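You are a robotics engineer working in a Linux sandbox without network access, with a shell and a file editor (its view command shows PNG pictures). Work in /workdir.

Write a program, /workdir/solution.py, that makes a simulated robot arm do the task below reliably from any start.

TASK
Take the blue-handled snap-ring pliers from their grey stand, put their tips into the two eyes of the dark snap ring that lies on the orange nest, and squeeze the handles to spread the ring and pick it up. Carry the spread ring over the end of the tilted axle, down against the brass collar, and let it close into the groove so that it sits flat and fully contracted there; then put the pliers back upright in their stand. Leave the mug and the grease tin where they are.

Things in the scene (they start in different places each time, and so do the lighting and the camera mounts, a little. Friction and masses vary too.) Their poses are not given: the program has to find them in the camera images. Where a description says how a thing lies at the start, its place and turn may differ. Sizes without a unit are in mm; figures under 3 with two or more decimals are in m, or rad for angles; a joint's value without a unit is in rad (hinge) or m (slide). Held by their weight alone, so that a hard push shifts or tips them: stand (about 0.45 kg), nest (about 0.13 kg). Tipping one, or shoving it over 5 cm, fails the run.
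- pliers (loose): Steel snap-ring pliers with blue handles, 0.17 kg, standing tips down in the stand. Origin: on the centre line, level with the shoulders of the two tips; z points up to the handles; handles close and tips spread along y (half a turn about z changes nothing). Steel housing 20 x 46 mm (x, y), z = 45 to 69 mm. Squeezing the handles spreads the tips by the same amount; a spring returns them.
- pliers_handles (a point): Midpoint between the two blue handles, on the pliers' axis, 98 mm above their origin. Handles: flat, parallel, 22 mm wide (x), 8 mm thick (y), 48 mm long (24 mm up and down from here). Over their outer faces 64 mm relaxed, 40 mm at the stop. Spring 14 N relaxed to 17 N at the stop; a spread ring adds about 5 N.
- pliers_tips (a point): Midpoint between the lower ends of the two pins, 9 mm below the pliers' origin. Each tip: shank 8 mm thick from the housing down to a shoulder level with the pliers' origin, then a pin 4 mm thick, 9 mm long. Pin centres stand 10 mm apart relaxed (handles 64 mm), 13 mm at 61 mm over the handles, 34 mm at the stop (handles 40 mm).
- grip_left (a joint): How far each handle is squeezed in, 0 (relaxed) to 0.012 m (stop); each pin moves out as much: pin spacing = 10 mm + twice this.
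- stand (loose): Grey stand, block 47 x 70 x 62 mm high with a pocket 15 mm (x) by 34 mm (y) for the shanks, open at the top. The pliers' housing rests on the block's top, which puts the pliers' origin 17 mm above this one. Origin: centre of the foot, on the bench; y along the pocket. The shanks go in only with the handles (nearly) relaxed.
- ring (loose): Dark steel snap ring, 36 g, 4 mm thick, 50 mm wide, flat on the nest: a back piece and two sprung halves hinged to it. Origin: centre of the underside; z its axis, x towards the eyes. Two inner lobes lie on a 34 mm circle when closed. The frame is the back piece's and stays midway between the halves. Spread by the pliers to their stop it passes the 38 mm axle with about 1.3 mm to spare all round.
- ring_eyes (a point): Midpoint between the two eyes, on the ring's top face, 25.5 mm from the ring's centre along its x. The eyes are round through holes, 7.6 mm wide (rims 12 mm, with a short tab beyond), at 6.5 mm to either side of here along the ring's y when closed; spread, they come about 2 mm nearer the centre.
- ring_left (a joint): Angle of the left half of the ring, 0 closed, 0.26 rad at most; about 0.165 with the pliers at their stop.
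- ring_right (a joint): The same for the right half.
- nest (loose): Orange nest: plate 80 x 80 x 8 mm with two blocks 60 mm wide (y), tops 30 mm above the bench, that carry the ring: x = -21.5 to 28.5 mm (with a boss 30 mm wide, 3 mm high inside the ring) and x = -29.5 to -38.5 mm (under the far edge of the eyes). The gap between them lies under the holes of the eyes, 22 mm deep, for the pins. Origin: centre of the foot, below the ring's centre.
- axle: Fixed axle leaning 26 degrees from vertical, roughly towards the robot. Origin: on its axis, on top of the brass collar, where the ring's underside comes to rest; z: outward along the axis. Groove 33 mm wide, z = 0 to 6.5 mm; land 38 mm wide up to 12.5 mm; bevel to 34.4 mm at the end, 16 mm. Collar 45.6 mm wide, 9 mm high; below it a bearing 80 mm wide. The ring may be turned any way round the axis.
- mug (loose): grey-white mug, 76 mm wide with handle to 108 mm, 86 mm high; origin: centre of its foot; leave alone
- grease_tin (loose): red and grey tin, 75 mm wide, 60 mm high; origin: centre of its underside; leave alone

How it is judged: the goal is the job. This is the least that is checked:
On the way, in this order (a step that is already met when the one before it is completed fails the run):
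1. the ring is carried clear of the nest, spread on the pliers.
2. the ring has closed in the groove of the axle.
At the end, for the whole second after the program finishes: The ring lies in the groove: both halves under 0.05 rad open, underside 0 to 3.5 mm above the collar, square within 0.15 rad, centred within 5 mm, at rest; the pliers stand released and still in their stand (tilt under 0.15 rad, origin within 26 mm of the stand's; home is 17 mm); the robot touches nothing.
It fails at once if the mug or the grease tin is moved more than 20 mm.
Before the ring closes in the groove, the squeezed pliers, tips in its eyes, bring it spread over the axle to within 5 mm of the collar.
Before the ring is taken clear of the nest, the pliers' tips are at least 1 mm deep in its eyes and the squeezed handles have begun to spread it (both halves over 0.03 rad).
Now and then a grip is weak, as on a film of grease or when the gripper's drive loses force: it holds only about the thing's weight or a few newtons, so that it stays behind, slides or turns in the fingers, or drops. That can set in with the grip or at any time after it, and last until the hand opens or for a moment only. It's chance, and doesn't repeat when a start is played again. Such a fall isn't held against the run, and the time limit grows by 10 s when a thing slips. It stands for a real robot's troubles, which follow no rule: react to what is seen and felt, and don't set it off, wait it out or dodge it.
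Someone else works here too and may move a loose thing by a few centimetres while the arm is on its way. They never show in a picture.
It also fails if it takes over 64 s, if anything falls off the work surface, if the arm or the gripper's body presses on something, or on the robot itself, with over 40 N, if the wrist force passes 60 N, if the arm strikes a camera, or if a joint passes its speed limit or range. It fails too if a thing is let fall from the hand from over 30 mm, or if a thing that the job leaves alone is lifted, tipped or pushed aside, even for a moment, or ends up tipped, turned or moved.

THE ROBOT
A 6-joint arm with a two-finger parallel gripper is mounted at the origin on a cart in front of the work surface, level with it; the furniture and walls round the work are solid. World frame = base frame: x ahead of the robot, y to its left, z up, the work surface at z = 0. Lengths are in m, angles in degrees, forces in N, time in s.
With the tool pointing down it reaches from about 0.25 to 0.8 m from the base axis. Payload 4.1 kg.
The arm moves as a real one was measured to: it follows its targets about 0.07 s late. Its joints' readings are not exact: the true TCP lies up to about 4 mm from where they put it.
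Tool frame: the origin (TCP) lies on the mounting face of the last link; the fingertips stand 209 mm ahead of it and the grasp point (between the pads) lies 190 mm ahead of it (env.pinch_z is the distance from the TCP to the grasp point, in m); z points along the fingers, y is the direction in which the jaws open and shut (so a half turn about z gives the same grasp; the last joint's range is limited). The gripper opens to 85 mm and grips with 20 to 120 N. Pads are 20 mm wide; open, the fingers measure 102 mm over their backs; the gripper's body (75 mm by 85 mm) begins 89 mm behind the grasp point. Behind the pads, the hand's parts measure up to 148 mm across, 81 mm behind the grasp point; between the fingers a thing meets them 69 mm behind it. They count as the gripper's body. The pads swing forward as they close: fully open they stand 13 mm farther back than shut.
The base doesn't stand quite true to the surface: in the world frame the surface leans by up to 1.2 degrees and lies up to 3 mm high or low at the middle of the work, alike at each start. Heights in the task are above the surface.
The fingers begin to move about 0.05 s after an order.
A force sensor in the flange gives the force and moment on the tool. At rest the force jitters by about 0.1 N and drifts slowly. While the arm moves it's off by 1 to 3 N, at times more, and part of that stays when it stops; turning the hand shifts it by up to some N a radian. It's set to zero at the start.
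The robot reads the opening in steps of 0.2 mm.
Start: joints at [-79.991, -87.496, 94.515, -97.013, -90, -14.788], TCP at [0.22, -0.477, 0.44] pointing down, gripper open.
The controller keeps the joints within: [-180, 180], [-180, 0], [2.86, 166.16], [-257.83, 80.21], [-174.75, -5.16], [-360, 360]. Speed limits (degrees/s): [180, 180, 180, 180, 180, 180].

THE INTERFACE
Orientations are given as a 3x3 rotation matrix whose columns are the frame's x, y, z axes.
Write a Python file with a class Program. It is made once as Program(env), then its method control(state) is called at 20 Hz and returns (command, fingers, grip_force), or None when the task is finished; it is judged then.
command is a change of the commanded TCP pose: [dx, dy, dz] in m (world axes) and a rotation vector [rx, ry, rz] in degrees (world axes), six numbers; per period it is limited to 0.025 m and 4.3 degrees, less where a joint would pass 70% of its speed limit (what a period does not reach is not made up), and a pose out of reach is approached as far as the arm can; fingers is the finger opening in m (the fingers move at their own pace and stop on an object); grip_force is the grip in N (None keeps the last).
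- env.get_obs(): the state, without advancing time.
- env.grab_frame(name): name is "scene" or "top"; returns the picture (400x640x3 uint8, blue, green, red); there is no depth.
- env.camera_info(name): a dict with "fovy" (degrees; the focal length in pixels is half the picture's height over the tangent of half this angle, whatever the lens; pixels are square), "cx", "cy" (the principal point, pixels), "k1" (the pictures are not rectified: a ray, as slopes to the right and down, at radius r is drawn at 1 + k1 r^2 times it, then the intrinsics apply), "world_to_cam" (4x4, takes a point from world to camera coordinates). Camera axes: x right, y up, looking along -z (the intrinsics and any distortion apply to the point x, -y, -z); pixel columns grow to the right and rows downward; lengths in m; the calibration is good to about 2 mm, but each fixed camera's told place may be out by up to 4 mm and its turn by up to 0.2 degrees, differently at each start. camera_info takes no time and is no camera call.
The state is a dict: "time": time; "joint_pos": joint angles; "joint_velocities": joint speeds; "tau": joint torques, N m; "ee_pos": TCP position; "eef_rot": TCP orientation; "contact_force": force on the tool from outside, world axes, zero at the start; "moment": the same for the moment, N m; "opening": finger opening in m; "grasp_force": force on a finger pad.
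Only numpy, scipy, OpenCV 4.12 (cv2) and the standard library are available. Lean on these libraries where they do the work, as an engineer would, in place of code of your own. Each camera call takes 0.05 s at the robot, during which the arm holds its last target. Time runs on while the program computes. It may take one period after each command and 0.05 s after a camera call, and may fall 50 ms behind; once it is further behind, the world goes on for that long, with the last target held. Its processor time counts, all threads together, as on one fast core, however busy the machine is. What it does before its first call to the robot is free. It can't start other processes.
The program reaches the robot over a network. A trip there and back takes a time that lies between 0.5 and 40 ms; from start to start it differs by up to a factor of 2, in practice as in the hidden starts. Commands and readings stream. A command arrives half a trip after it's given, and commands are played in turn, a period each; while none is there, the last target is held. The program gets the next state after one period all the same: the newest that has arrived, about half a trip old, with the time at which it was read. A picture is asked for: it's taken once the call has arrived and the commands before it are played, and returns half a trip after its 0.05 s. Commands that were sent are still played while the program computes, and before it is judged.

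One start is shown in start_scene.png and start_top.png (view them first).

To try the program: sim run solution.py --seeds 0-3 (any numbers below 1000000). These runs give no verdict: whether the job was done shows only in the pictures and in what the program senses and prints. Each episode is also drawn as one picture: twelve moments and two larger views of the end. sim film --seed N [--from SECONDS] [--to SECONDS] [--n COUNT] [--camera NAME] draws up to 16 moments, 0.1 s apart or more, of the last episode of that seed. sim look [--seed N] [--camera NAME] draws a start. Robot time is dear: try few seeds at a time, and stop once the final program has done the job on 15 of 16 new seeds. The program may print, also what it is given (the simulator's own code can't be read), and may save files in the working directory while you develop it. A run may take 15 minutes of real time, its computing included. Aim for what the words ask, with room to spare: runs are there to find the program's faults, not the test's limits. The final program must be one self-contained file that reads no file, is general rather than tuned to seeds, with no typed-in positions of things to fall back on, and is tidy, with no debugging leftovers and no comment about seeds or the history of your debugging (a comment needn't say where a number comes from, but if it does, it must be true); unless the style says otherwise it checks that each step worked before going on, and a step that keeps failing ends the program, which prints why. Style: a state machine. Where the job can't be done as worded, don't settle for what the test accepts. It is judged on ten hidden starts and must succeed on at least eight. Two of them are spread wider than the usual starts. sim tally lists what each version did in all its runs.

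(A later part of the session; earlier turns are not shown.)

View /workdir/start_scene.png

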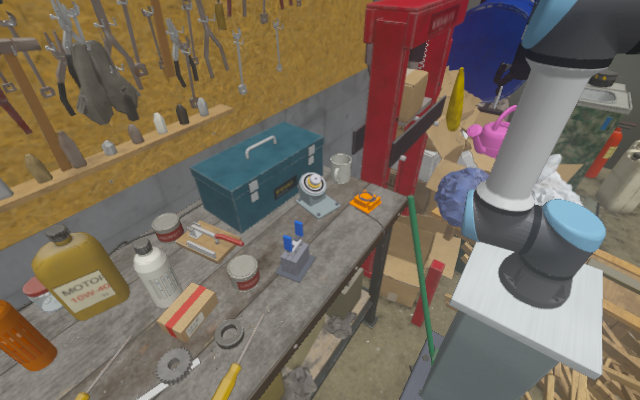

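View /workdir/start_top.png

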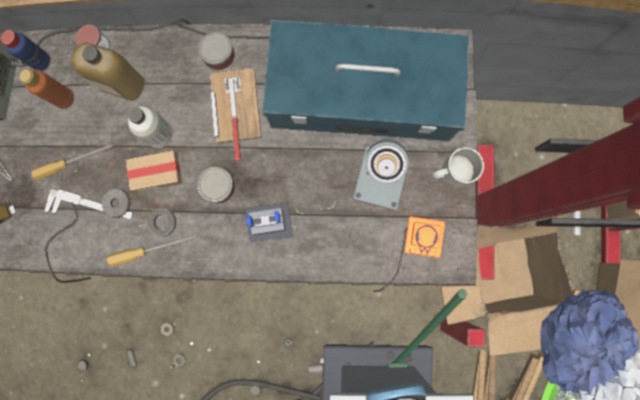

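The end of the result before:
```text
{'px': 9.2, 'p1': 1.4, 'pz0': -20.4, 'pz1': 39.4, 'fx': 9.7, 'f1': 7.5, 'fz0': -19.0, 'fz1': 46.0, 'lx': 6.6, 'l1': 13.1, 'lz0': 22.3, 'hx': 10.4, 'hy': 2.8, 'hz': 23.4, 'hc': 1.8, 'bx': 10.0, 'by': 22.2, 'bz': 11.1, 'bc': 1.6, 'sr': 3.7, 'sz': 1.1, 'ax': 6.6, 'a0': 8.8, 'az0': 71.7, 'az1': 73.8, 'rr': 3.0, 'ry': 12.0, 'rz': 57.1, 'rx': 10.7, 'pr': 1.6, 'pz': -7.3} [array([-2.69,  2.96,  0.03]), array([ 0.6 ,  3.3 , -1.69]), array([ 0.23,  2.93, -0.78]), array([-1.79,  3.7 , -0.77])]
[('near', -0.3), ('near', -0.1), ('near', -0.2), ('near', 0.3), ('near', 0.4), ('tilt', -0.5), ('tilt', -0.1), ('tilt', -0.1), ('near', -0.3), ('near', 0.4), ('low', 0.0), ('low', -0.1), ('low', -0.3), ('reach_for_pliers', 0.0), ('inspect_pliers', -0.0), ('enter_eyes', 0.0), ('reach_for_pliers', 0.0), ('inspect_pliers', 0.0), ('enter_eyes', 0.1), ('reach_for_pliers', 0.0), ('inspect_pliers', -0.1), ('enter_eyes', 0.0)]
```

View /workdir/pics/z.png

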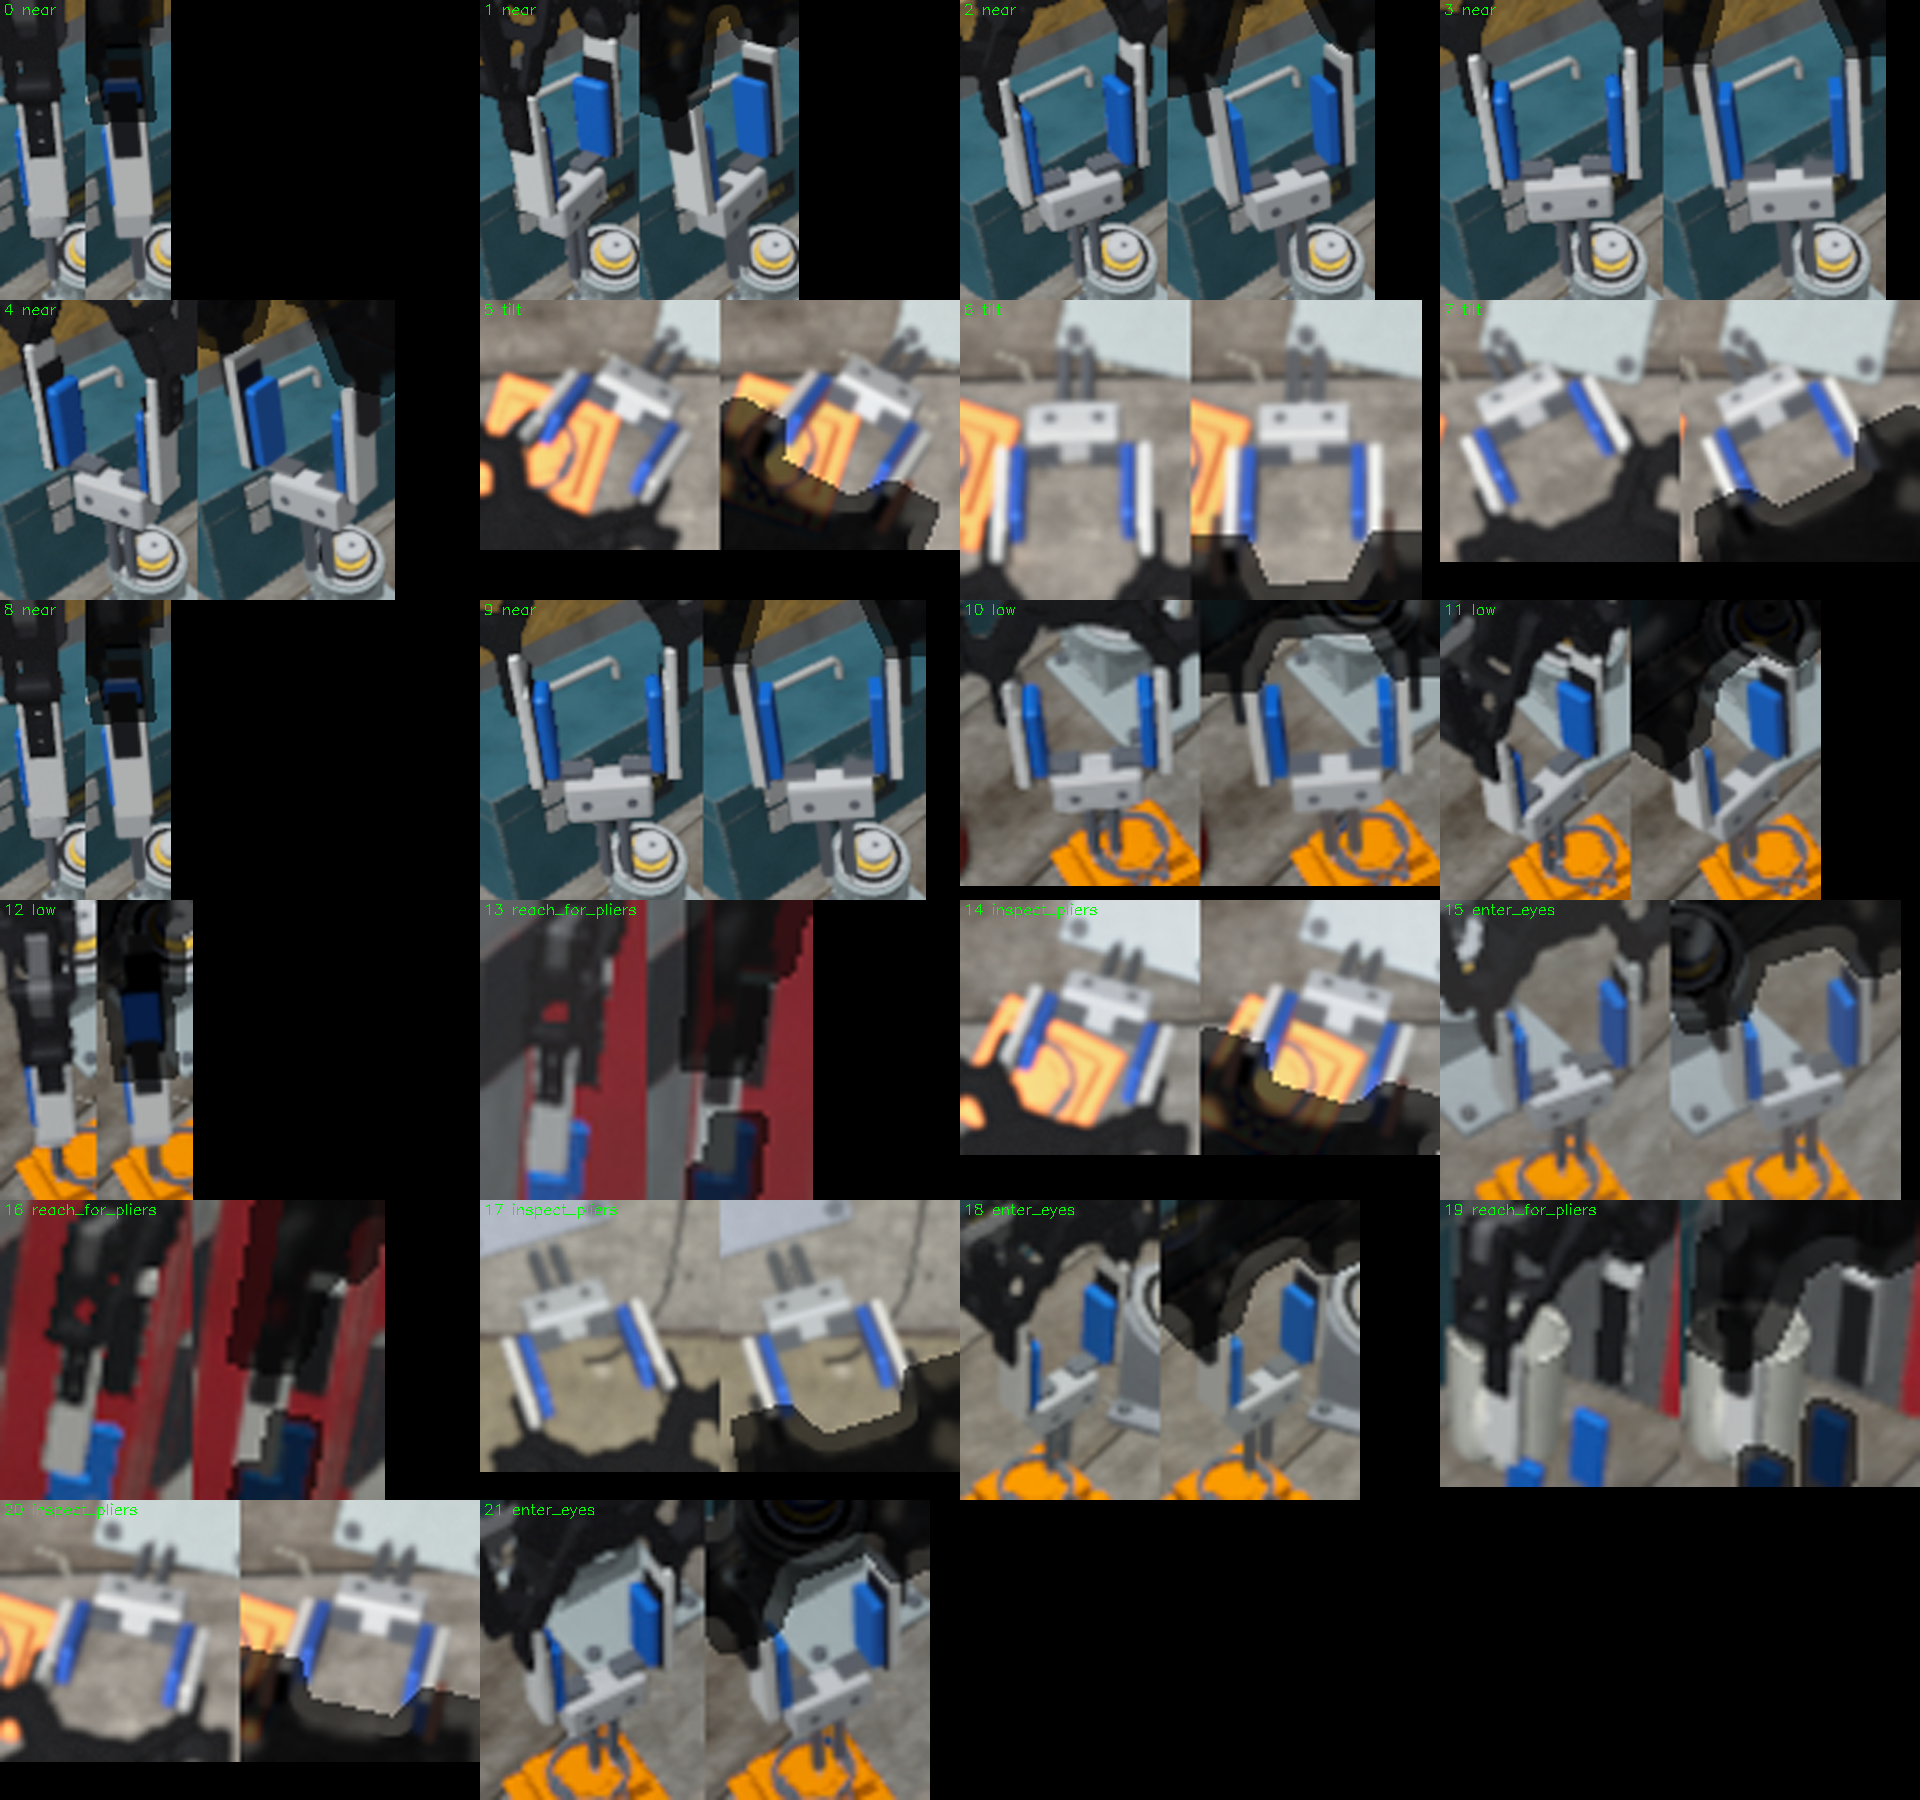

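```bash
cd /workdir; python3 - <<'E'
from ed import *
between('@lru_cache\ndef pliers_shape','@lru_cache\ndef hand_shape','''@lru_cache
def pliers_shape(opening, with_tips=True):
    squeeze = (RELAXED - opening) / 2
    parts = [rounded_box("housing", 13, (10, 22.2, 11.1), shift(z=57))]
    for side in (-1, 1):
        tip, lever, handle = (shift(y=side * y) for y in (5 + squeeze, 18.4 - squeeze, 28 - squeeze))
        parts += [box("lever", 14, (-6.6, 6.6), (-9.6, 9.6), (71.7, 73.8), lever),
                  rounded_box("handle", JAW_LAYER, (10.4, 2.9, 23.4), handle @ shift(z=98))]
        parts += [spot("rivet", 13.5, 3, face @ shift(10.7, side * 12, 57) @ turn(Y, np.pi / 2), 8)
                  for face in BOTH_SIDES]
        if with_tips:
            parts += [disc("pin", 9, 1.6, (-7.5, 1), tip, 8), disc("shank", 12, 3.7, (1, 47), tip, 8)]
    return Shape(parts)


@lru_cache
def fingers_shape(opening):
    """Origin between the pads, z towards the wrist."""
    parts = []
    for name, side in zip(("left finger", "right finger"), BOTH_SIDES):
        face = side @ shift(y=opening / 2)
        parts += [box("pad", JAW_LAYER, (-9.2, 9.2), (0, 1.4), (-20, 39), face),
                  box(name, JAW_LAYER, (-9.7, 9.7), (1.4, 7.5), (-19, 46), face),
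                  box("link", JAW_LAYER, (-6.6, 6.6), (7.5, 13), (22, 55), face)]
    return Shape(parts)


''')
edit('def arc(paint','''def rounded_box(paint, layer, half_sizes, frame):
    (x, y, z), cut = half_sizes, 1.7
    half = np.array([(x, cut - z), (x, z - cut), (x - cut, z), (cut - x, z)])
    return Prism(paint, layer, np.r_[half, -half], (-y, y), frame @ turn(X, np.pi / 2))


def spot(paint, layer, radius, frame, sides=24):
    """A round mark that shows from one side only."""
    part = disc(paint, layer, radius, (0, 0), frame, sides)
    part.faces, part.paints = part.faces[1:2], part.paints[1:2]
    return part


def arc(paint''',
'''        shades = 8 if n > 8 else 4
''','','np.arange(n) * shades // n','np.arange(n) * 8 // n',
'("steel", "hand")','("steel", "hand", "pin", "shank", "rivet", "pad", "link")',
'disc("centre hole", 11.2, 3.5, (15.95, AXLE_LENGTH), frame, 8)','spot("centre hole", 11.2, 3.5, frame @ shift(z=AXLE_LENGTH), 8)',
'disc("race", 4, 40.6, (-8.8, -8.7), AXLE_ON_MOUNT)','spot("race", 4, 40.6, BEARING_FACE)',
'disc("seal", 5, 33.8, (-8.8, -8.7), AXLE_ON_MOUNT)','spot("seal", 5, 33.8, BEARING_FACE)',
'disc("race", 6, 27.9, (-8.8, -8.7), AXLE_ON_MOUNT)','spot("race", 6, 27.9, BEARING_FACE)',
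'turn(Y, 26 * DEG)\n','turn(Y, 26 * DEG)\nBEARING_FACE = AXLE_ON_MOUNT @ shift(z=-8.7)\n',
'''    def watch_fingers(self):''','''    def note_grasp(self):
        """The fingers have centred the parked pliers and left them otherwise as they stood."""
        self.belief.reset("grip", shift(z=-GRIP_HEIGHT), doubt((5, 0.2, 5), (0.15, 0.4, 0.2)))
        self.belief.update(lambda: offset(self.parked_pliers(), self.held_pliers())[::2], np.diag([1, 0.4]) ** 2)

    def watch_fingers(self):''',
'world.belief.reset("grip", shift(z=-GRIP_HEIGHT), doubt((3, 0.2, 2), (0.15, 1.5, 0.2)))','world.note_grasp()',
'doubt((0.15, 0.05, 0.2), (0, 0.2, 0))','doubt((0.15, 0.05, 0.15), (0, 0.1, 0))')
E
cat > t7.py <<'E'
from off import *
for f,sd in[('0',0),('1',1),('2a',2)]:
    L=pickle.load(open(f'data/r{f}.pkl','rb'));w,R=run(sd);T=np.array([l[1]['time'] for l in L['log']])
    adv=[L['log'][np.abs(T-float(l.split()[0])).argmin()-1][1] for l in L['txt'] if 'ADV' in l]
    def rep(tag):
        st=w.arm.state;o=[]
        for a in(adv[:2] if sd==1 else adv[-7:-5]):w.arm.read(a);o.append(offset(w.lying_ring(),w.held_pliers()))
        print(f,tag,*o,'sd',np.sqrt(np.diag(w.belief.spread(lambda:offset(w.lying_ring(),w.held_pliers())))),'grip',six(w.belief['grip'])[::2],'res',R[-1].residual(),round(R[-1].misfit,1));w.arm.read(st)
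    def load(i):
        t,st,p,b=L['pics'][i];w.arm.read(st);w.pictures.update({k:v.astype(np.float32) for k,v in p.items()})
    load(1);w.follow_parked_pliers();w.watch_fingers()
    w.arm.read([l[1] for l in L['log'] if l[0]=='take_pliers'][18]);w.note_grasp();rep('grasp')
    load(2);w.watch_pliers(['top']);rep('top');w.watch_pliers(['scene']);rep('scn')
    load(3);w.follow_nest();rep('nest');w.watch_pliers(['scene']);rep('hover')
    print(six(w.belief['bench']),w.belief.x[w.belief.slots['joints']]/DEG)
E
OMP_NUM_THREADS=1 python3 t7.py;  OMP_NUM_THREADS=1 python3 off.py | head -32
```

```text
0 grasp [20.1   0.93 11.95] [22.5   0.85 11.67] sd [1.99 1.45 0.97] grip [ -0.26 -92.67   0.  ] res [-126.44 -162.85] 8.3
0 top [23.81  0.74 12.24] [26.2   0.66 11.95] sd [0.78 0.57 0.96] grip [  0.95 -92.27  -0.85] res [-51.08 -41.76 -55.43 -60.31 -23.56] 8.1
0 scn [23.37  0.85 12.87] [25.77  0.77 12.58] sd [0.62 0.54 0.75] grip [  0.5  -91.91  -0.78] res [  0.37 -87.9   10.38 -97.3  -24.3 ] 5.6
0 nest [23.43  0.81 12.78] [25.82  0.74 12.49] sd [0.62 0.51 0.73] grip [  0.5  -91.9   -0.78] res [ 0.12  0.13 -0.04 -0.13 -0.25  0.22] 10.1
0 hover [23.21  0.8  13.55] [25.61  0.72 13.27] sd [0.5  0.42 0.63] grip [  0.71 -91.45  -0.84] res [  1.84 -15.44   1.74 -14.82  -1.32] 8.0
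[550.   160.01   1.23  -0.99   0.25   0.  ] [ 0.06  0.01  0.03  0.02  0.07 -0.  ]
1 grasp [21.6   0.05 10.98] [24.03  0.04  2.25] sd [1.66 1.77 1.14] grip [ -0.37 -92.34   0.  ] res [-160.59 -153.39] 7.3
1 top [24.72 -1.97 11.77] [27.12 -1.99  3.03] sd [1.   0.84 1.09] grip [  0.33 -92.25  -0.21] res [-204.68  118.55 -194.13   96.26  -23.48] 5.1
1 scn [24.73 -1.81 11.51] [27.13 -1.82  2.76] sd [0.85 0.81 1.  ] grip [  0.21 -91.88  -0.26] res [-175.48  -98.33 -156.52 -103.61  -23.54] 7.4
1 nest [24.77 -1.87 11.38] [27.17 -1.88  2.63] sd [0.84 0.8  0.99] grip [  0.22 -91.89  -0.26] res [-0.24  0.12  0.18  0.03 -0.33  0.05] 11.9
1 hover [24.62 -1.39 12.4 ] [27.02 -1.43  3.65] sd [0.56 0.56 0.75] grip [  0.3  -91.82  -0.3 ] res [  0.89 -23.15   1.33 -22.34  -1.39] 8.8
[550.01 160.02   2.26  -0.83   0.42  -0.  ] [ 0.09 -0.04  0.07  0.05  0.02 -0.  ]
2a grasp [22.34  1.44 11.91] [24.69  1.37 11.33] sd [1.41 1.41 0.91] grip [ -1.5  -92.84   0.  ] res [-103.08 -158.16] 10.8
2a top [24.84  0.49 12.24] [27.19  0.42 11.66] sd [0.77 0.58 0.9 ] grip [ -1.85 -93.34  -0.51] res [-106.8   -25.77 -108.18  -45.95  -24.49] 7.1
2a scn [24.68  0.79 12.3 ] [27.04  0.72 11.72] sd [0.64 0.56 0.81] grip [ -2.2  -92.55  -0.56] res [ -48.91 -113.4   -37.57 -124.66  -24.82] 4.8
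2a nest [24.73  0.7  12.25] [27.09  0.63 11.67] sd [0.63 0.54 0.8 ] grip [ -2.2  -92.53  -0.56] res [ 0.14  0.2  -0.11 -0.08 -0.22  0.01] 9.7
2a hover [24.28  0.73 13.03] [26.63  0.66 12.45] sd [0.49 0.42 0.65] grip [ -2.18 -92.    -0.55] res [  2.22 -14.41   1.98 -14.45  -1.66] 10.4
[550.   160.01   1.48  -0.86   0.24   0.  ] [0.09 0.03 0.03 0.   0.08 0.  ]
0 bench [ 0.94 -0.8   0.17] parked [-0.52  0.05 -0.18] ring [-0.41  0.34 -1.95] mz [0.65] [8.37 4.58 5.53 9.98 5.7  5.8 ]
      [ 0.11  0.36  0.01 -0.07 -0.33  0.02]
      [-0.07 -0.05  0.07]
      [ 0.15  0.39 -0.17 -0.08 -0.32 -0.18]
1 bench [ 1.23 -0.63  0.25] parked [-0.12 -0.24 -0.04] ring [-0.12  0.08  0.74] mz [0.87] [ 4.65  6.72  5.77 12.23  6.7   6.64]
      [-0.07  0.42  0.05 -0.   -0.45 -0.11]
      [-0.04 -0.07  0.05]
      [ 0.1   0.37 -0.14  0.03 -0.28 -0.01]
2 bench [ 0.5  -0.69  0.17] parked [-0.07  0.08 -0.42] ring [-0.43  0.67 -0.4 ] mz [0.81] [6.1  8.11 5.31 9.75 7.37 5.88]
      [ 0.1   0.35 -0.12 -0.11 -0.36  0.16]
      [-0.1  -0.06  0.03]
      [ 0.51  0.46 -0.41 -0.19 -0.24 -0.14]
3 bench [ 0.99 -0.89  0.15] parked [-0.33  0.27 -0.91] ring [-0.06  0.08 -2.08] mz [0.95] [ 8.89  4.29  5.98 11.75  6.57  5.28]
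      [-0.12  0.34  0.08  0.04 -0.28 -0.15]
      [-0.01 -0.08  0.11]
      [ 0.28  0.21 -0.24 -0.16 -0.2   0.22]
4 bench [ 1.28 -1.02  0.25] parked [-0.25  0.3  -0.17] ring [-0.12  0.21  0.62] mz [0.63] [ 8.98  4.16  6.27 12.29  6.73  6.34]
      [-0.03  0.41 -0.11 -0.   -0.31 -0.4 ]
      [-0.03 -0.05  0.05]
      [ 0.16  0.13 -0.31 -0.05 -0.17 -0.06]
5 bench [ 1.07 -1.04  0.19] parked [-0.48  0.16 -0.07] ring [-0.04  0.01  0.55] mz [0.69] [ 5.78  4.13  9.02  6.38  7.24 14.46]
      [-0.02  0.17 -0.13 -0.07 -0.08  0.18]
      [ 0.08 -0.07  0.08]
      [ 0.09  0.21 -0.07  0.02 -0.39 -0.61]
6 bench [ 1.09 -0.91  0.13] parked [-0.2  -0.04 -0.21] ring [0.07 0.07 0.6 ] mz [0.83] [ 5.66  3.92  6.78  4.49  6.29 11.46]
      [-0.    0.16 -0.01 -0.03 -0.1   0.24]
      [ 0.01 -0.08  0.11]
      [ 0.03  0.34  0.12  0.06 -0.36  0.15]
7 bench [ 0.99 -0.64  0.24] parked [-0.26  0.15  0.  ] ring [-0.19 -0.07 -1.05] mz [1.21] [ 4.11  6.24  9.58 18.69  5.7   5.7 ]
      [ 0.04  0.26 -0.05 -0.06 -0.25  0.19]
      [ 0.07 -0.1   0.18]
      [-0.21  0.33 -0.03  0.1  -0.2  -0.03]
```

```bash
cd /workdir; python3 - <<'E'
from ed import *
edit('(0.55, 0.16, 0.0005), np.array([-0.78, 0.25, 0])','(0.55, 0.16, 0.0018), np.array([-0.86, 0.22, 0])','z=87.2','z=88',
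'self.viewpoint() @ shift(-15) @ turn(Y, 12 * DEG)','self.viewpoint() @ shift(-25) @ turn(Y, 19 * DEG)')
E
cat > x_wall.py <<'E'
def enter_eyes(self):
    world, arm = self.world, self.arm; _S['tag']='enter_eyes'
    world.photograph("scene"); world.follow_nest(); world.watch_pliers(["scene"])
    for x in (0,2.4,4.8):
        yield from self.carry(self.over_eyes(2.5) @ shift(x, 0))
        touched = yield from arm.advance(9, -8 * world.lying_ring()[:3, 2], limit=2.5)
        world.photograph('scene')
        if not touched: break
        yield from arm.move(shift(z=3) @ arm.target)
    home=arm.target; R=world.lying_ring()[:3,:3]
    for d in (X,-X,Y,-Y):
        m0=np.mean(arm.wrenches,0)[3:]
        for i in range(50):
            arm.target=pose(R@d*1e-4)@arm.target; yield
            if norm(arm.wrenches[-1][3:]-m0)>.04: break
        _say('WALL',d,offset(world.lying_ring(),world.held_pliers()))
        yield from arm.move(home)
Program.enter_eyes=enter_eyes
E
cp data/r0.pkl data/r0a.pkl; cp data/r1.pkl data/r1a.pkl; python3 go.py 2,5 x_wall.py; for i in 2 5; do python3 show.py $i t | tail -n +18|grep -v search; done
python3 - <<'E'
from off import *
T=[]
for sd in(2,5):
  L=pickle.load(open(f'data/r{sd}.pkl','rb'));w,_=run(sd);w.belief.__dict__.update(L['pics'][4][3])
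  for i in(0,3,4):
    t,st,p,b=L['pics'][i];w.arm.read(st);n='scene';P=lambda T:w.cameras[n].project((inv(w.belief[n])@T)[:3,3])
    u,v=P(w.lying_ring()@shift(20,0,25)).astype(int);im=cv2.resize(p[n][v-25:v+25,u-20:u+20],None,fx=15,fy=15,interpolation=cv2.INTER_LANCZOS4)
    for s in(-6.5,6.5):
        for M,c in[(w.lying_ring()@shift(25.5,s,4),(0,255,0)),(w.held_pliers()@shift(0,s,-9),(0,0,255)),(w.held_pliers()@shift(0,s,0),(255,0,255)),(w.held_pliers()@shift(10.7,s*12/6.5,57),(255,0,255))]:
            cv2.circle(im,tuple(((P(M)-[u-20,v-25]+.5)*15).astype(int).tolist()),3,c,-1)
    T.append(im)
cv2.imwrite('pics/z.png',np.vstack([np.hstack(T[i:i+3]) for i in(0,3)]))
E
```

View /workdir/pics/z.png

```text
seed 2: ran (17.6 s, 0.78 s of it while the program computed)
  peaks (forces smoothed over 0.04 s; joint_speed as a share of its limit): {'wrist_N': 3.97, 'joint_speed': 0.49}
seed 5: ran (17.52 s, 0.77 s of it while the program computed)
  peaks (forces smoothed over 0.04 s; joint_speed as a share of its limit): {'wrist_N': 2.81, 'joint_speed': 0.53}
seed 2 drawn, picture: /workdir/pics/film_16_2.png
seed 5 drawn, picture: /workdir/pics/film_16_5.png
2 run
  3.5 STATE reach_for_pliers
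  3.5    fit#10 scn [-0.45 -0.42  0.41  0.16  0.23  0.09] sd [0.14 0.14 0.24 0.08 0.1  0.19] mis [5.81] 0.02s -> [ 0.33  0.34 -0.3  -0.13 -0.2  -0.05] 
  3.5    fit#11 scn [-1.15 -1.23] sd [0.16 0.2 ] mis [11.01] 0.01s -> [0.12 0.15] 
  4.5 STATE take_pliers -> [ 0. -0.] 
  7.3 STATE inspect_pliers grip[ -0.04  -0.   -94.99   0.     0.     0.  ]
  7.3    fit#12 top [-2.48 -2.39 -2.08 -0.94 -0.37] sd [0.11 0.28 0.07 0.09 0.17] mis [7.67] 0.03s -> [0.2  0.28 0.01 0.06 0.22] 
  9.3    fit#13 scn [-0.11 -0.34  0.12  0.16  0.27 -0.06] sd [0.12 0.11 0.19 0.14 0.13 0.44] mis [9.65] 0.02s -> [ 0.08  0.25 -0.08 -0.12 -0.22  0.06] 
  9.3    fit#14 scn [-0.28  0.45  0.19  1.09 -0.04] sd [0.11 0.3  0.12 0.15 0.23] mis [11.09] 0.03s -> [ 0.44  0.01 -0.13 -0.15 -0.01] 
 10.8   ADV True [25.48  0.01 13.05 -0.    0.01  0.  ]
 13.0   ADV False [28.    0.09  6.34  0.02 -0.02  0.  ]
 13.2 WALL [1. 0. 0.] [28.17  0.07  6.36]
 13.7 WALL [-1. -0. -0.] [27.83  0.08  6.35]
 14.4 WALL [0. 1. 0.] [27.99  0.64  6.36]
 15.8 WALL [-0. -1. -0.] [27.99 -1.67  6.35]
 16.2 END bench [550.   160.     1.98  -0.9    0.23   0.  ] joints [ 0.1  -0.   -0.02 -0.01  0.04  0.  ] mount [73.73 42.72  0.46]
  4.3 STATE reach_for_pliers
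  4.3    fit#10 scn [ 0.08  0.01  0.1  -0.09  0.37 -0.24] sd [0.09 0.07 0.17 0.07 0.08 0.18] mis [6.36] 0.03s -> [-0.06  0.03 -0.07  0.06 -0.23  0.17] 
  4.3    fit#11 scn [-0.43 -0.52] sd [0.08 0.22] mis [8.86] 0.01s -> [0.03 0.05] 
  5.3 STATE take_pliers -> [ 0. -0.] 
  8.2 STATE inspect_pliers grip[ -0.03   0.   -94.97   0.     0.     0.  ]
  8.2    fit#12 top [-2.41 -2.   -2.21 -0.83 -0.37] sd [0.05 0.18 0.06 0.08 0.15] mis [5.81] 0.03s -> [0.17 0.22 0.05 0.08 0.24] 
 10.3    fit#13 scn [ 0.06 -0.09 -0.06  0.05  0.36  0.15] sd [0.19 0.17 0.44 0.27 0.23 1.25] mis [14.09] 0.02s -> [-0.03  0.13  0.05 -0.03 -0.3  -0.13] 
 10.3    fit#14 scn [-0.94  0.13 -1.06  1.24 -0.27] sd [0.12 0.39 0.11 0.12 0.28] mis [9.02] 0.02s -> [ 0.23 -0.03  0.18 -0.11  0.13] 
 11.8   ADV True [25.59  0.12 12.47  0.01 -0.01 -0.  ]
 14.0   ADV False [27.95  0.03  6.42  0.   -0.01 -0.  ]
 14.1 WALL [1. 0. 0.] [28.02  0.01  6.42]
 14.6 WALL [-1. -0. -0.] [27.91  0.04  6.4 ]
 15.0 WALL [0. 1. 0.] [27.97  0.12  6.39]
 15.7 WALL [-0. -1. -0.] [27.99 -0.51  6.39]
 16.1 END bench [550.   160.01   2.24  -0.99   0.27  -0.  ] joints [ 0.09 -0.01  0.04 -0.04  0.07 -0.  ] mount [ 47.85 -24.52   0.14]
```

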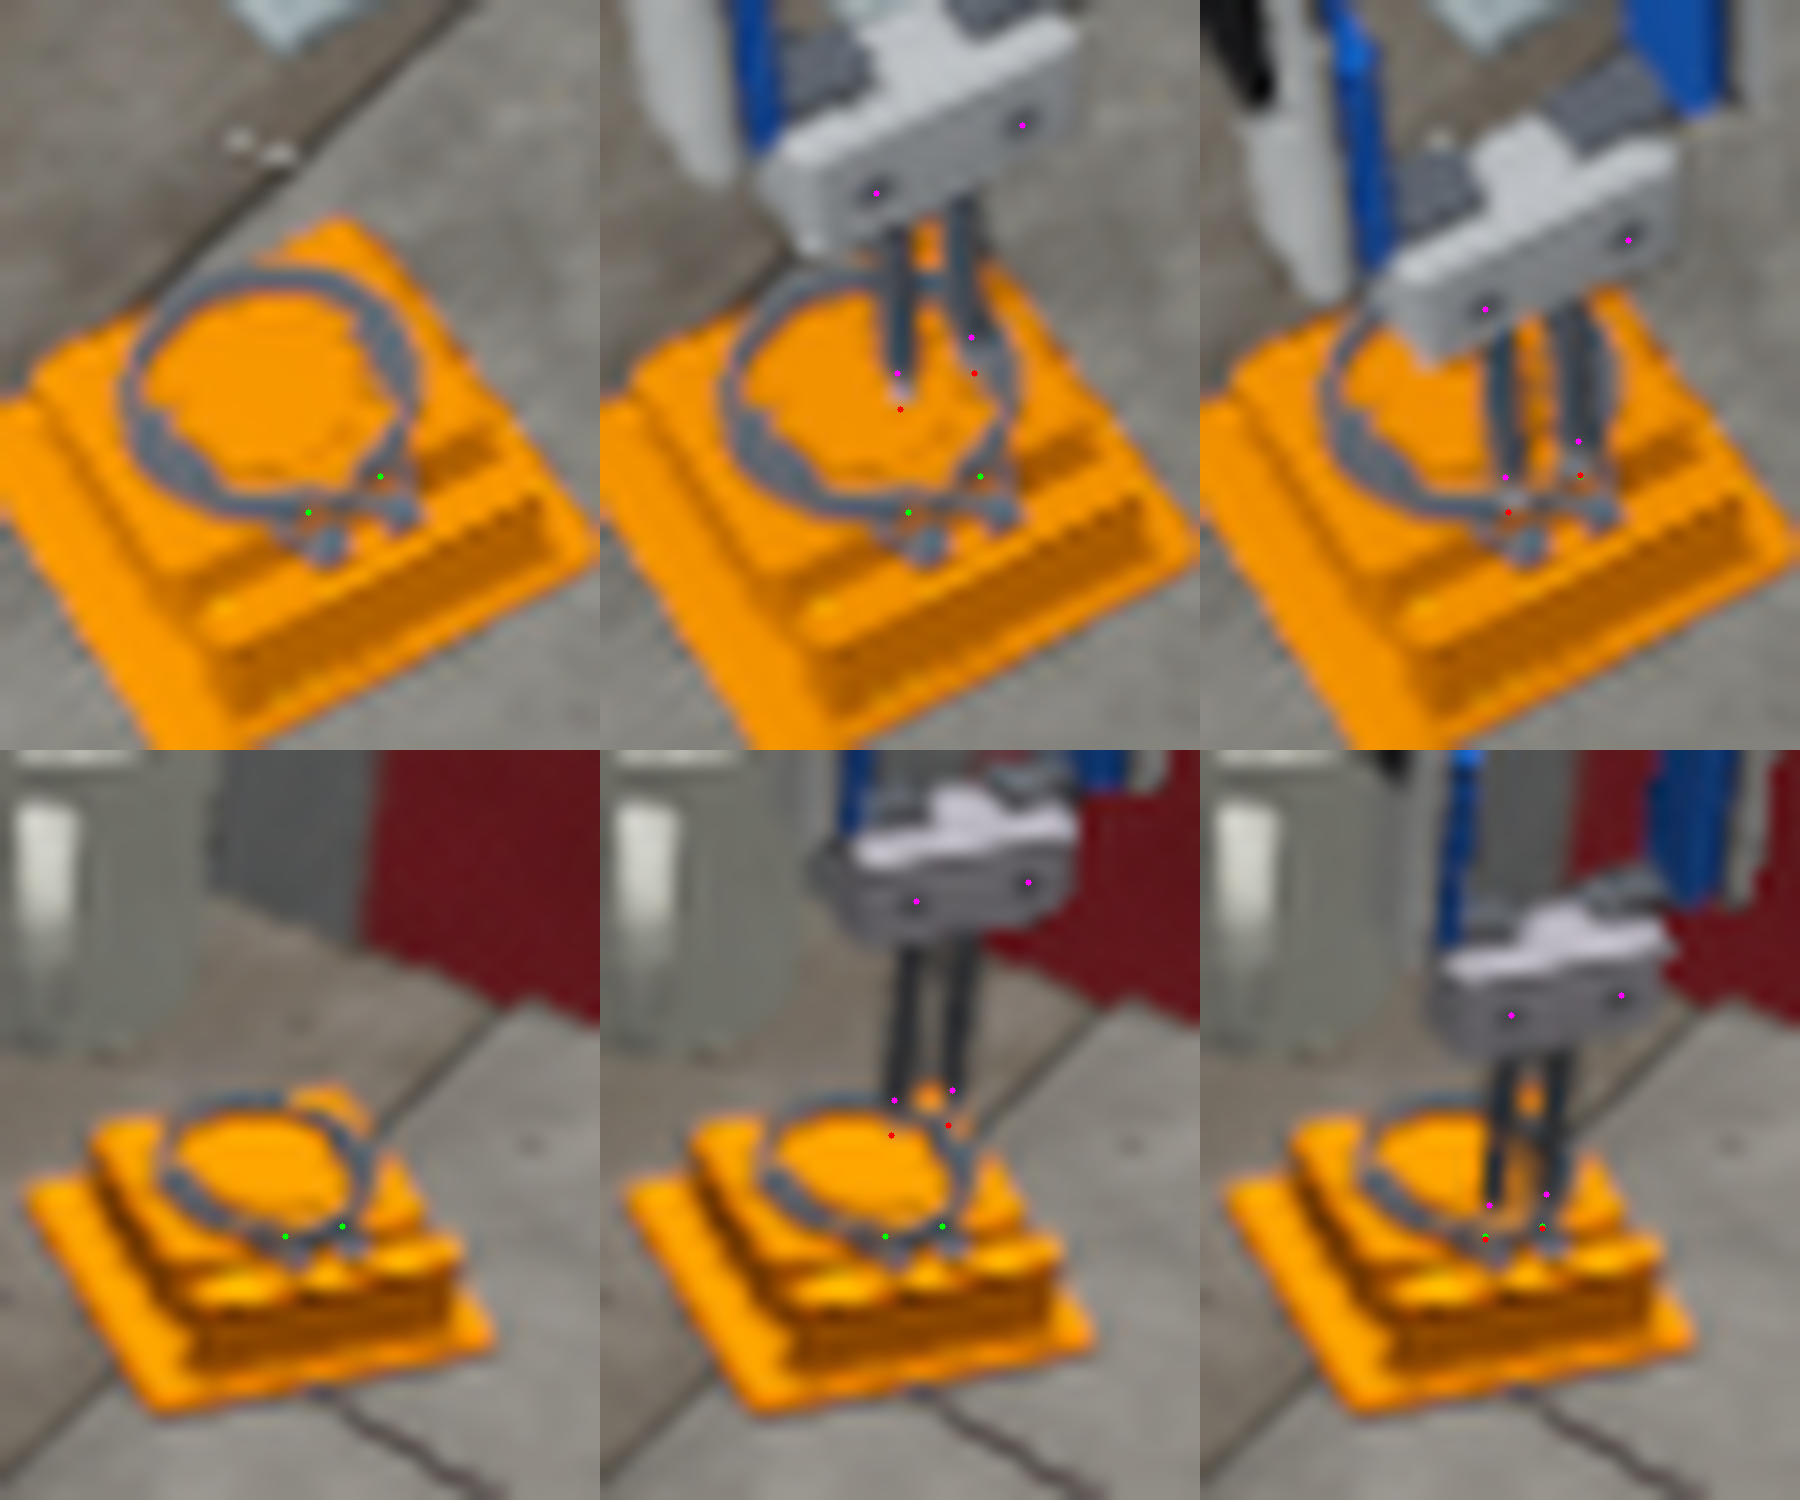

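```bash
cd /workdir; python3 - <<'E'
from off import *
for sd,a,b in((2,10.1,15.9),(5,11.2,15.8)):
  L=pickle.load(open(f'data/r{sd}.pkl','rb'));w,_=run(sd);w.belief.__dict__.update(L['pics'][4][3]);z=None;R=w.lying_ring()[:3,:3].T
  for tag,st,c,f in L['log'][::2]:
    if a<st['time']<b:
        z=z or st;w.arm.read(st);print('%.2f'%st['time'],offset(w.lying_ring(),w.held_pliers()),np.round(R@(st['contact_force']-z['contact_force']),1),R@(st['moment']-z['moment']))
T=[]
for sd in(2,5):
  w,_=run(sd);g=np.linspace(-20,20,640);x,y=np.meshgrid(g+20,-g);P=apply(w.lying_ring(),np.stack([x,y,0*x+2],-1)*MM)
  for n in('top','scene'):
    m=w.cameras[n].project(apply(inv(w.belief[n]),P)).astype(np.float32);im=cv2.remap(w.pictures[n],m,None,cv2.INTER_LANCZOS4).clip(0,255).astype(np.uint8)
    for s in(-6.5,6.5):
        for r in(3.8,6):cv2.circle(im,(408,int(320+16*s)),int(r*16),(0,255,0))
    T.append(im)
cv2.imwrite('pics/z.png',np.vstack([np.hstack(T[:2]),np.hstack(T[2:])]))
E
```

View /workdir/pics/z.png

```text
10.19 [25.57  0.09 15.31] [0. 0. 0.] [0. 0. 0.]
10.29 [25.57  0.09 14.69] [-0.2 -0.  -0.6] [ 0.01 -0.    0.  ]
10.39 [25.57  0.1  13.9 ] [ 0.1 -0.5  0.1] [ 0. -0.  0.]
10.49 [25.55  0.07 13.16] [0.5 0.4 2.3] [ 0.13 -0.12 -0.  ]
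10.59 [25.43 -0.03 12.8 ] [0.8 0.8 5.7] [ 0.36 -0.31  0.  ]
10.69 [25.47  0.01 13.03] [0.2 0.1 3.5] [ 0.24 -0.2  -0.01]
10.79 [25.48  0.01 13.05] [0.5 0.2 3.2] [ 0.23 -0.19 -0.  ]
10.94 [25.6   0.13 13.47] [-0.1 -0.2 -0.5] [-0.   -0.01  0.  ]
11.04 [25.56  0.12 15.37] [-0.  -0.5  0.3] [-0.01 -0.01  0.01]
11.14 [25.52  0.1  15.84] [-0.3 -0.4 -0.5] [-0. -0. -0.]
11.24 [25.58  0.15 15.8 ] [-0.1 -0.3 -0.1] [ 0.   -0.    0.01]
11.34 [25.65  0.14 15.78] [-0.2 -0.4 -0.6] [0.   0.03 0.02]
11.44 [26.99  0.12 15.52] [-0.2  0.  -0.4] [-0.   -0.02  0.01]
11.54 [27.98  0.09 15.36] [-0.3 -0.2 -0.2] [-0.   -0.02  0.01]
11.64 [28.01  0.09 15.36] [-0.1 -0.7 -0.5] [-0.   -0.01  0.01]
11.74 [28.    0.09 15.35] [-0.  -0.1 -0.3] [-0.01 -0.02  0.01]
11.84 [27.97  0.06 15.08] [-0.4 -0.3 -0.4] [ 0.   -0.    0.01]
11.94 [27.98  0.09 14.3 ] [-0.5 -0.1  0. ] [-0.    0.01  0.  ]
12.04 [27.99  0.1  13.5 ] [-0.3  0.  -0.2] [ 0.01 -0.01  0.02]
12.14 [27.98  0.09 12.73] [-0.2 -0.5 -0.5] [-0.   -0.01  0.  ]
12.24 [27.99  0.09 11.94] [-0.6 -0.3 -0.4] [ 0.   -0.01  0.01]
12.34 [27.99  0.09 11.16] [-0.4 -0.3 -0.1] [-0.01 -0.01  0.01]
12.44 [27.98  0.09 10.38] [-0.5 -0.3 -0.1] [ 0.01 -0.01  0.01]
12.54 [27.98  0.09  9.59] [-0.1 -0.2  0. ] [-0.   -0.01  0.01]
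12.64 [27.98  0.09  8.81] [0.2 0.3 0.5] [-0.    0.01  0.  ]
12.74 [27.99  0.09  8.03] [-0.1 -0.5  0.3] [-0.   -0.    0.01]
12.84 [27.99  0.09  7.24] [-0.2 -0.8  0.3] [ 0.01 -0.   -0.  ]
12.94 [28.   0.1  6.5] [-0.  -0.1  0.3] [-0.01  0.01  0.  ]
13.04 [28.    0.09  6.34] [-0.1 -0.3  0.2] [-0.01  0.   -0.  ]
13.19 [28.09  0.06  6.35] [-0.2 -0.1 -0.2] [-0.01  0.04 -0.  ]
13.29 [28.22  0.08  6.36] [-0.  -0.5  0.3] [-0.01  0.03 -0.  ]
13.39 [28.01  0.11  6.35] [-0.1 -0.4  0.2] [-0.  0.  0.]
13.49 [27.99  0.1   6.35] [-0.1 -0.1  0.1] [ 0.01  0.   -0.  ]
13.59 [28.    0.09  6.34] [ 0.3  0.3 -0.1] [-0.   -0.    0.01]
13.69 [27.92  0.09  6.35] [ 0.  -0.   0.1] [-0.   -0.01  0.01]
13.79 [27.78  0.08  6.34] [-0.1  0.2 -0.3] [-0.01 -0.05  0.01]
13.89 [27.98  0.07  6.34] [-0.   0.  -0.1] [ 0.   -0.01  0.01]
13.99 [28.    0.08  6.35] [-0.2 -0.5  0. ] [ 0.   -0.01  0.  ]
14.09 [28.    0.09  6.35] [-0.2  0.  -0.1] [ 0.02  0.01 -0.  ]
14.19 [27.96  0.19  6.35] [ 0.  -0.4  0.2] [ 0.   -0.01  0.01]
14.29 [27.98  0.36  6.35] [-0.2 -0.2 -0.5] [-0.03  0.01  0.01]
14.39 [27.99  0.55  6.35] [-0.3 -0.3 -0. ] [-0.03  0.01  0.01]
14.49 [28.    0.69  6.36] [-0.3 -0.4  0.1] [-0.01  0.    0.01]
14.59 [28.    0.22  6.36] [ 0.1 -0.8  0. ] [-0.02 -0.01  0.  ]
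14.69 [28.    0.09  6.34] [-0.1 -0.7 -0.2] [ 0.   -0.01  0.01]
14.79 [28.    0.09  6.34] [-0.1 -0.  -0. ] [ 0.   -0.01  0.  ]
14.89 [28.    0.08  6.35] [ 0.2 -0.7 -0.2] [ 0.02 -0.02  0.  ]
14.99 [27.99 -0.08  6.35] [ 0.1 -0.3 -0. ] [-0.   -0.01  0.  ]
15.09 [28.   -0.28  6.35] [ 0.7 -0.5 -0. ] [-0. -0.  0.]
15.19 [28.   -0.48  6.35] [ 0.2 -0.4 -0.3] [ 0.01 -0.01 -0.01]
15.29 [27.99 -0.68  6.35] [ 0.2 -0.1  0.2] [-0.   -0.01  0.  ]
15.39 [28.   -0.88  6.35] [ 0.2 -0.4  0.1] [ 0.01 -0.01  0.  ]
15.49 [27.99 -1.08  6.35] [ 0.1 -0.4  0.5] [ 0. -0. -0.]
15.59 [28.   -1.28  6.35] [ 0.2 -0.4  0.2] [ 0. -0. -0.]
15.69 [28.   -1.48  6.34] [ 0.1 -0.6  0.1] [ 0.   -0.02  0.  ]
15.79 [27.99 -1.67  6.35] [ 0.2 -0.1  0.2] [0.04 0.01 0.  ]
15.89 [27.96 -1.3   6.34] [ 0.1 -0.8  0.2] [-0.04 -0.01  0.  ]
11.28 [25.61  0.07 14.33] [0. 0. 0.] [0. 0. 0.]
11.38 [25.61  0.07 13.54] [ 0.6  0.3 -0.3] [-0.  0. -0.]
11.47 [25.56  0.05 12.81] [1.4 0.7 2.4] [ 0.03 -0.12 -0.01]
11.57 [25.46  0.01 12.32] [0.7 0.7 2.7] [ 0.13 -0.16  0.  ]
11.68 [25.58  0.11 12.44] [0.9 1.  1.6] [ 0.2  -0.17 -0.  ]
11.78 [25.59  0.12 12.47] [0.9 0.8 1.4] [ 0.21 -0.18 -0.  ]
11.93 [25.7   0.13 12.97] [ 0.3  0.1 -0.5] [-0.01 -0.01 -0.  ]
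12.03 [25.57  0.1  14.98] [0.5 0.4 0.5] [0.   0.01 0.01]
12.12 [25.53  0.1  15.44] [ 0.3  0.4 -0.4] [ 0.02  0.02 -0.  ]
12.22 [25.59  0.12 15.41] [ 0.2  0.3 -0.4] [ 0.01  0.   -0.  ]
12.32 [25.68  0.09 15.4 ] [ 0.3  0.5 -0.4] [ 0.02  0.05 -0.  ]
12.43 [27.04  0.08 15.37] [ 0.2  0.3 -0.3] [ 0.01  0.   -0.01]
12.53 [27.98  0.03 15.38] [ 0.1  0.6 -0.6] [ 0.03 -0.01 -0.01]
12.62 [28.02  0.03 15.38] [ 0.2  0.6 -0.2] [ 0.02  0.02 -0.  ]
12.72 [28.    0.04 15.34] [0.  0.6 0.1] [ 0.02  0.01 -0.01]
12.82 [27.99  0.04 14.72] [ 0.3  0.5 -0.4] [ 0.01 -0.01  0.01]
12.93 [28.01  0.05 13.92] [0.2 0.4 0.1] [-0.  0. -0.]
13.03 [28.01  0.05 13.14] [0.8 0.6 0.1] [0.01 0.   0.  ]
13.12 [27.94  0.03 12.4 ] [ 0.4  0.4 -0.4] [-0.03  0.13  0.01]
13.22 [27.95  0.02 11.61] [ 0.2  0.4 -0.1] [-0.04  0.11  0.  ]
13.32 [27.94  0.02 10.83] [-0.3  0.3 -0.3] [-0.04  0.13 -0.01]
13.43 [27.95  0.02 10.06] [-0.2  0.5  0. ] [-0.03  0.12  0.01]
13.53 [27.94  0.02  9.28] [0.2 0.7 0.2] [-0.04  0.12 -0.  ]
13.62 [27.94  0.02  8.49] [-0.   0.7  0.3] [-0.05  0.12  0.01]
13.72 [27.94  0.01  7.72] [0.1 0.2 0.2] [-0.04  0.13  0.  ]
13.82 [27.94  0.02  6.93] [ 0.1  0.2 -0.1] [-0.05  0.14 -0.  ]
13.93 [27.96  0.03  6.44] [0.1 0.2 0.4] [-0.05  0.15  0.  ]
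14.07 [27.96  0.02  6.42] [-0.3  0.6  0.6] [-0.03  0.14  0.  ]
14.18 [28.06  0.01  6.44] [ 0.1  0.3 -0. ] [-0.04  0.21  0.  ]
14.28 [27.98  0.03  6.42] [-0.1  0.7  0.2] [-0.04  0.09  0.01]
14.38 [27.97  0.04  6.41] [0.2 0.5 0.2] [-0.02  0.08 -0.  ]
14.47 [27.97  0.04  6.41] [0.  0.7 0. ] [-0.01  0.08  0.  ]
14.57 [27.91  0.04  6.4 ] [0.2 0.5 0.3] [ 0.    0.01 -0.  ]
14.68 [27.93  0.03  6.38] [ 0.3  0.7 -0. ] [-0.    0.02  0.01]
14.78 [27.99  0.02  6.39] [ 0.3  0.7 -0. ] [-0.03  0.08  0.  ]
14.88 [27.99  0.03  6.39] [ 0.2  0.1 -0.2] [-0.04  0.08  0.01]
14.97 [27.98  0.05  6.39] [0.1 0.3 0.1] [-0.06  0.07  0.01]
15.07 [27.97  0.16  6.4 ] [0.3 0.7 0.1] [-0.06  0.08  0.01]
15.18 [28.    0.05  6.4 ] [0.  0.5 0.2] [0.01 0.06 0.01]
15.28 [27.99  0.04  6.39] [0.2 0.8 0. ] [0.02 0.04 0.01]
15.38 [27.99  0.04  6.39] [ 0.3  0.8 -0.2] [0.02 0.05 0.01]
15.47 [27.99 -0.02  6.39] [0.6 1.  0.2] [0.05 0.03 0.01]
15.57 [27.99 -0.21  6.39] [0.5 0.5 0.1] [0.05 0.05 0.01]
15.68 [27.99 -0.41  6.39] [ 0.3  1.  -0.1] [0.05 0.05 0.01]
15.78 [27.98 -0.54  6.39] [ 0.1  0.9 -0.1] [0.06 0.04 0.01]
```

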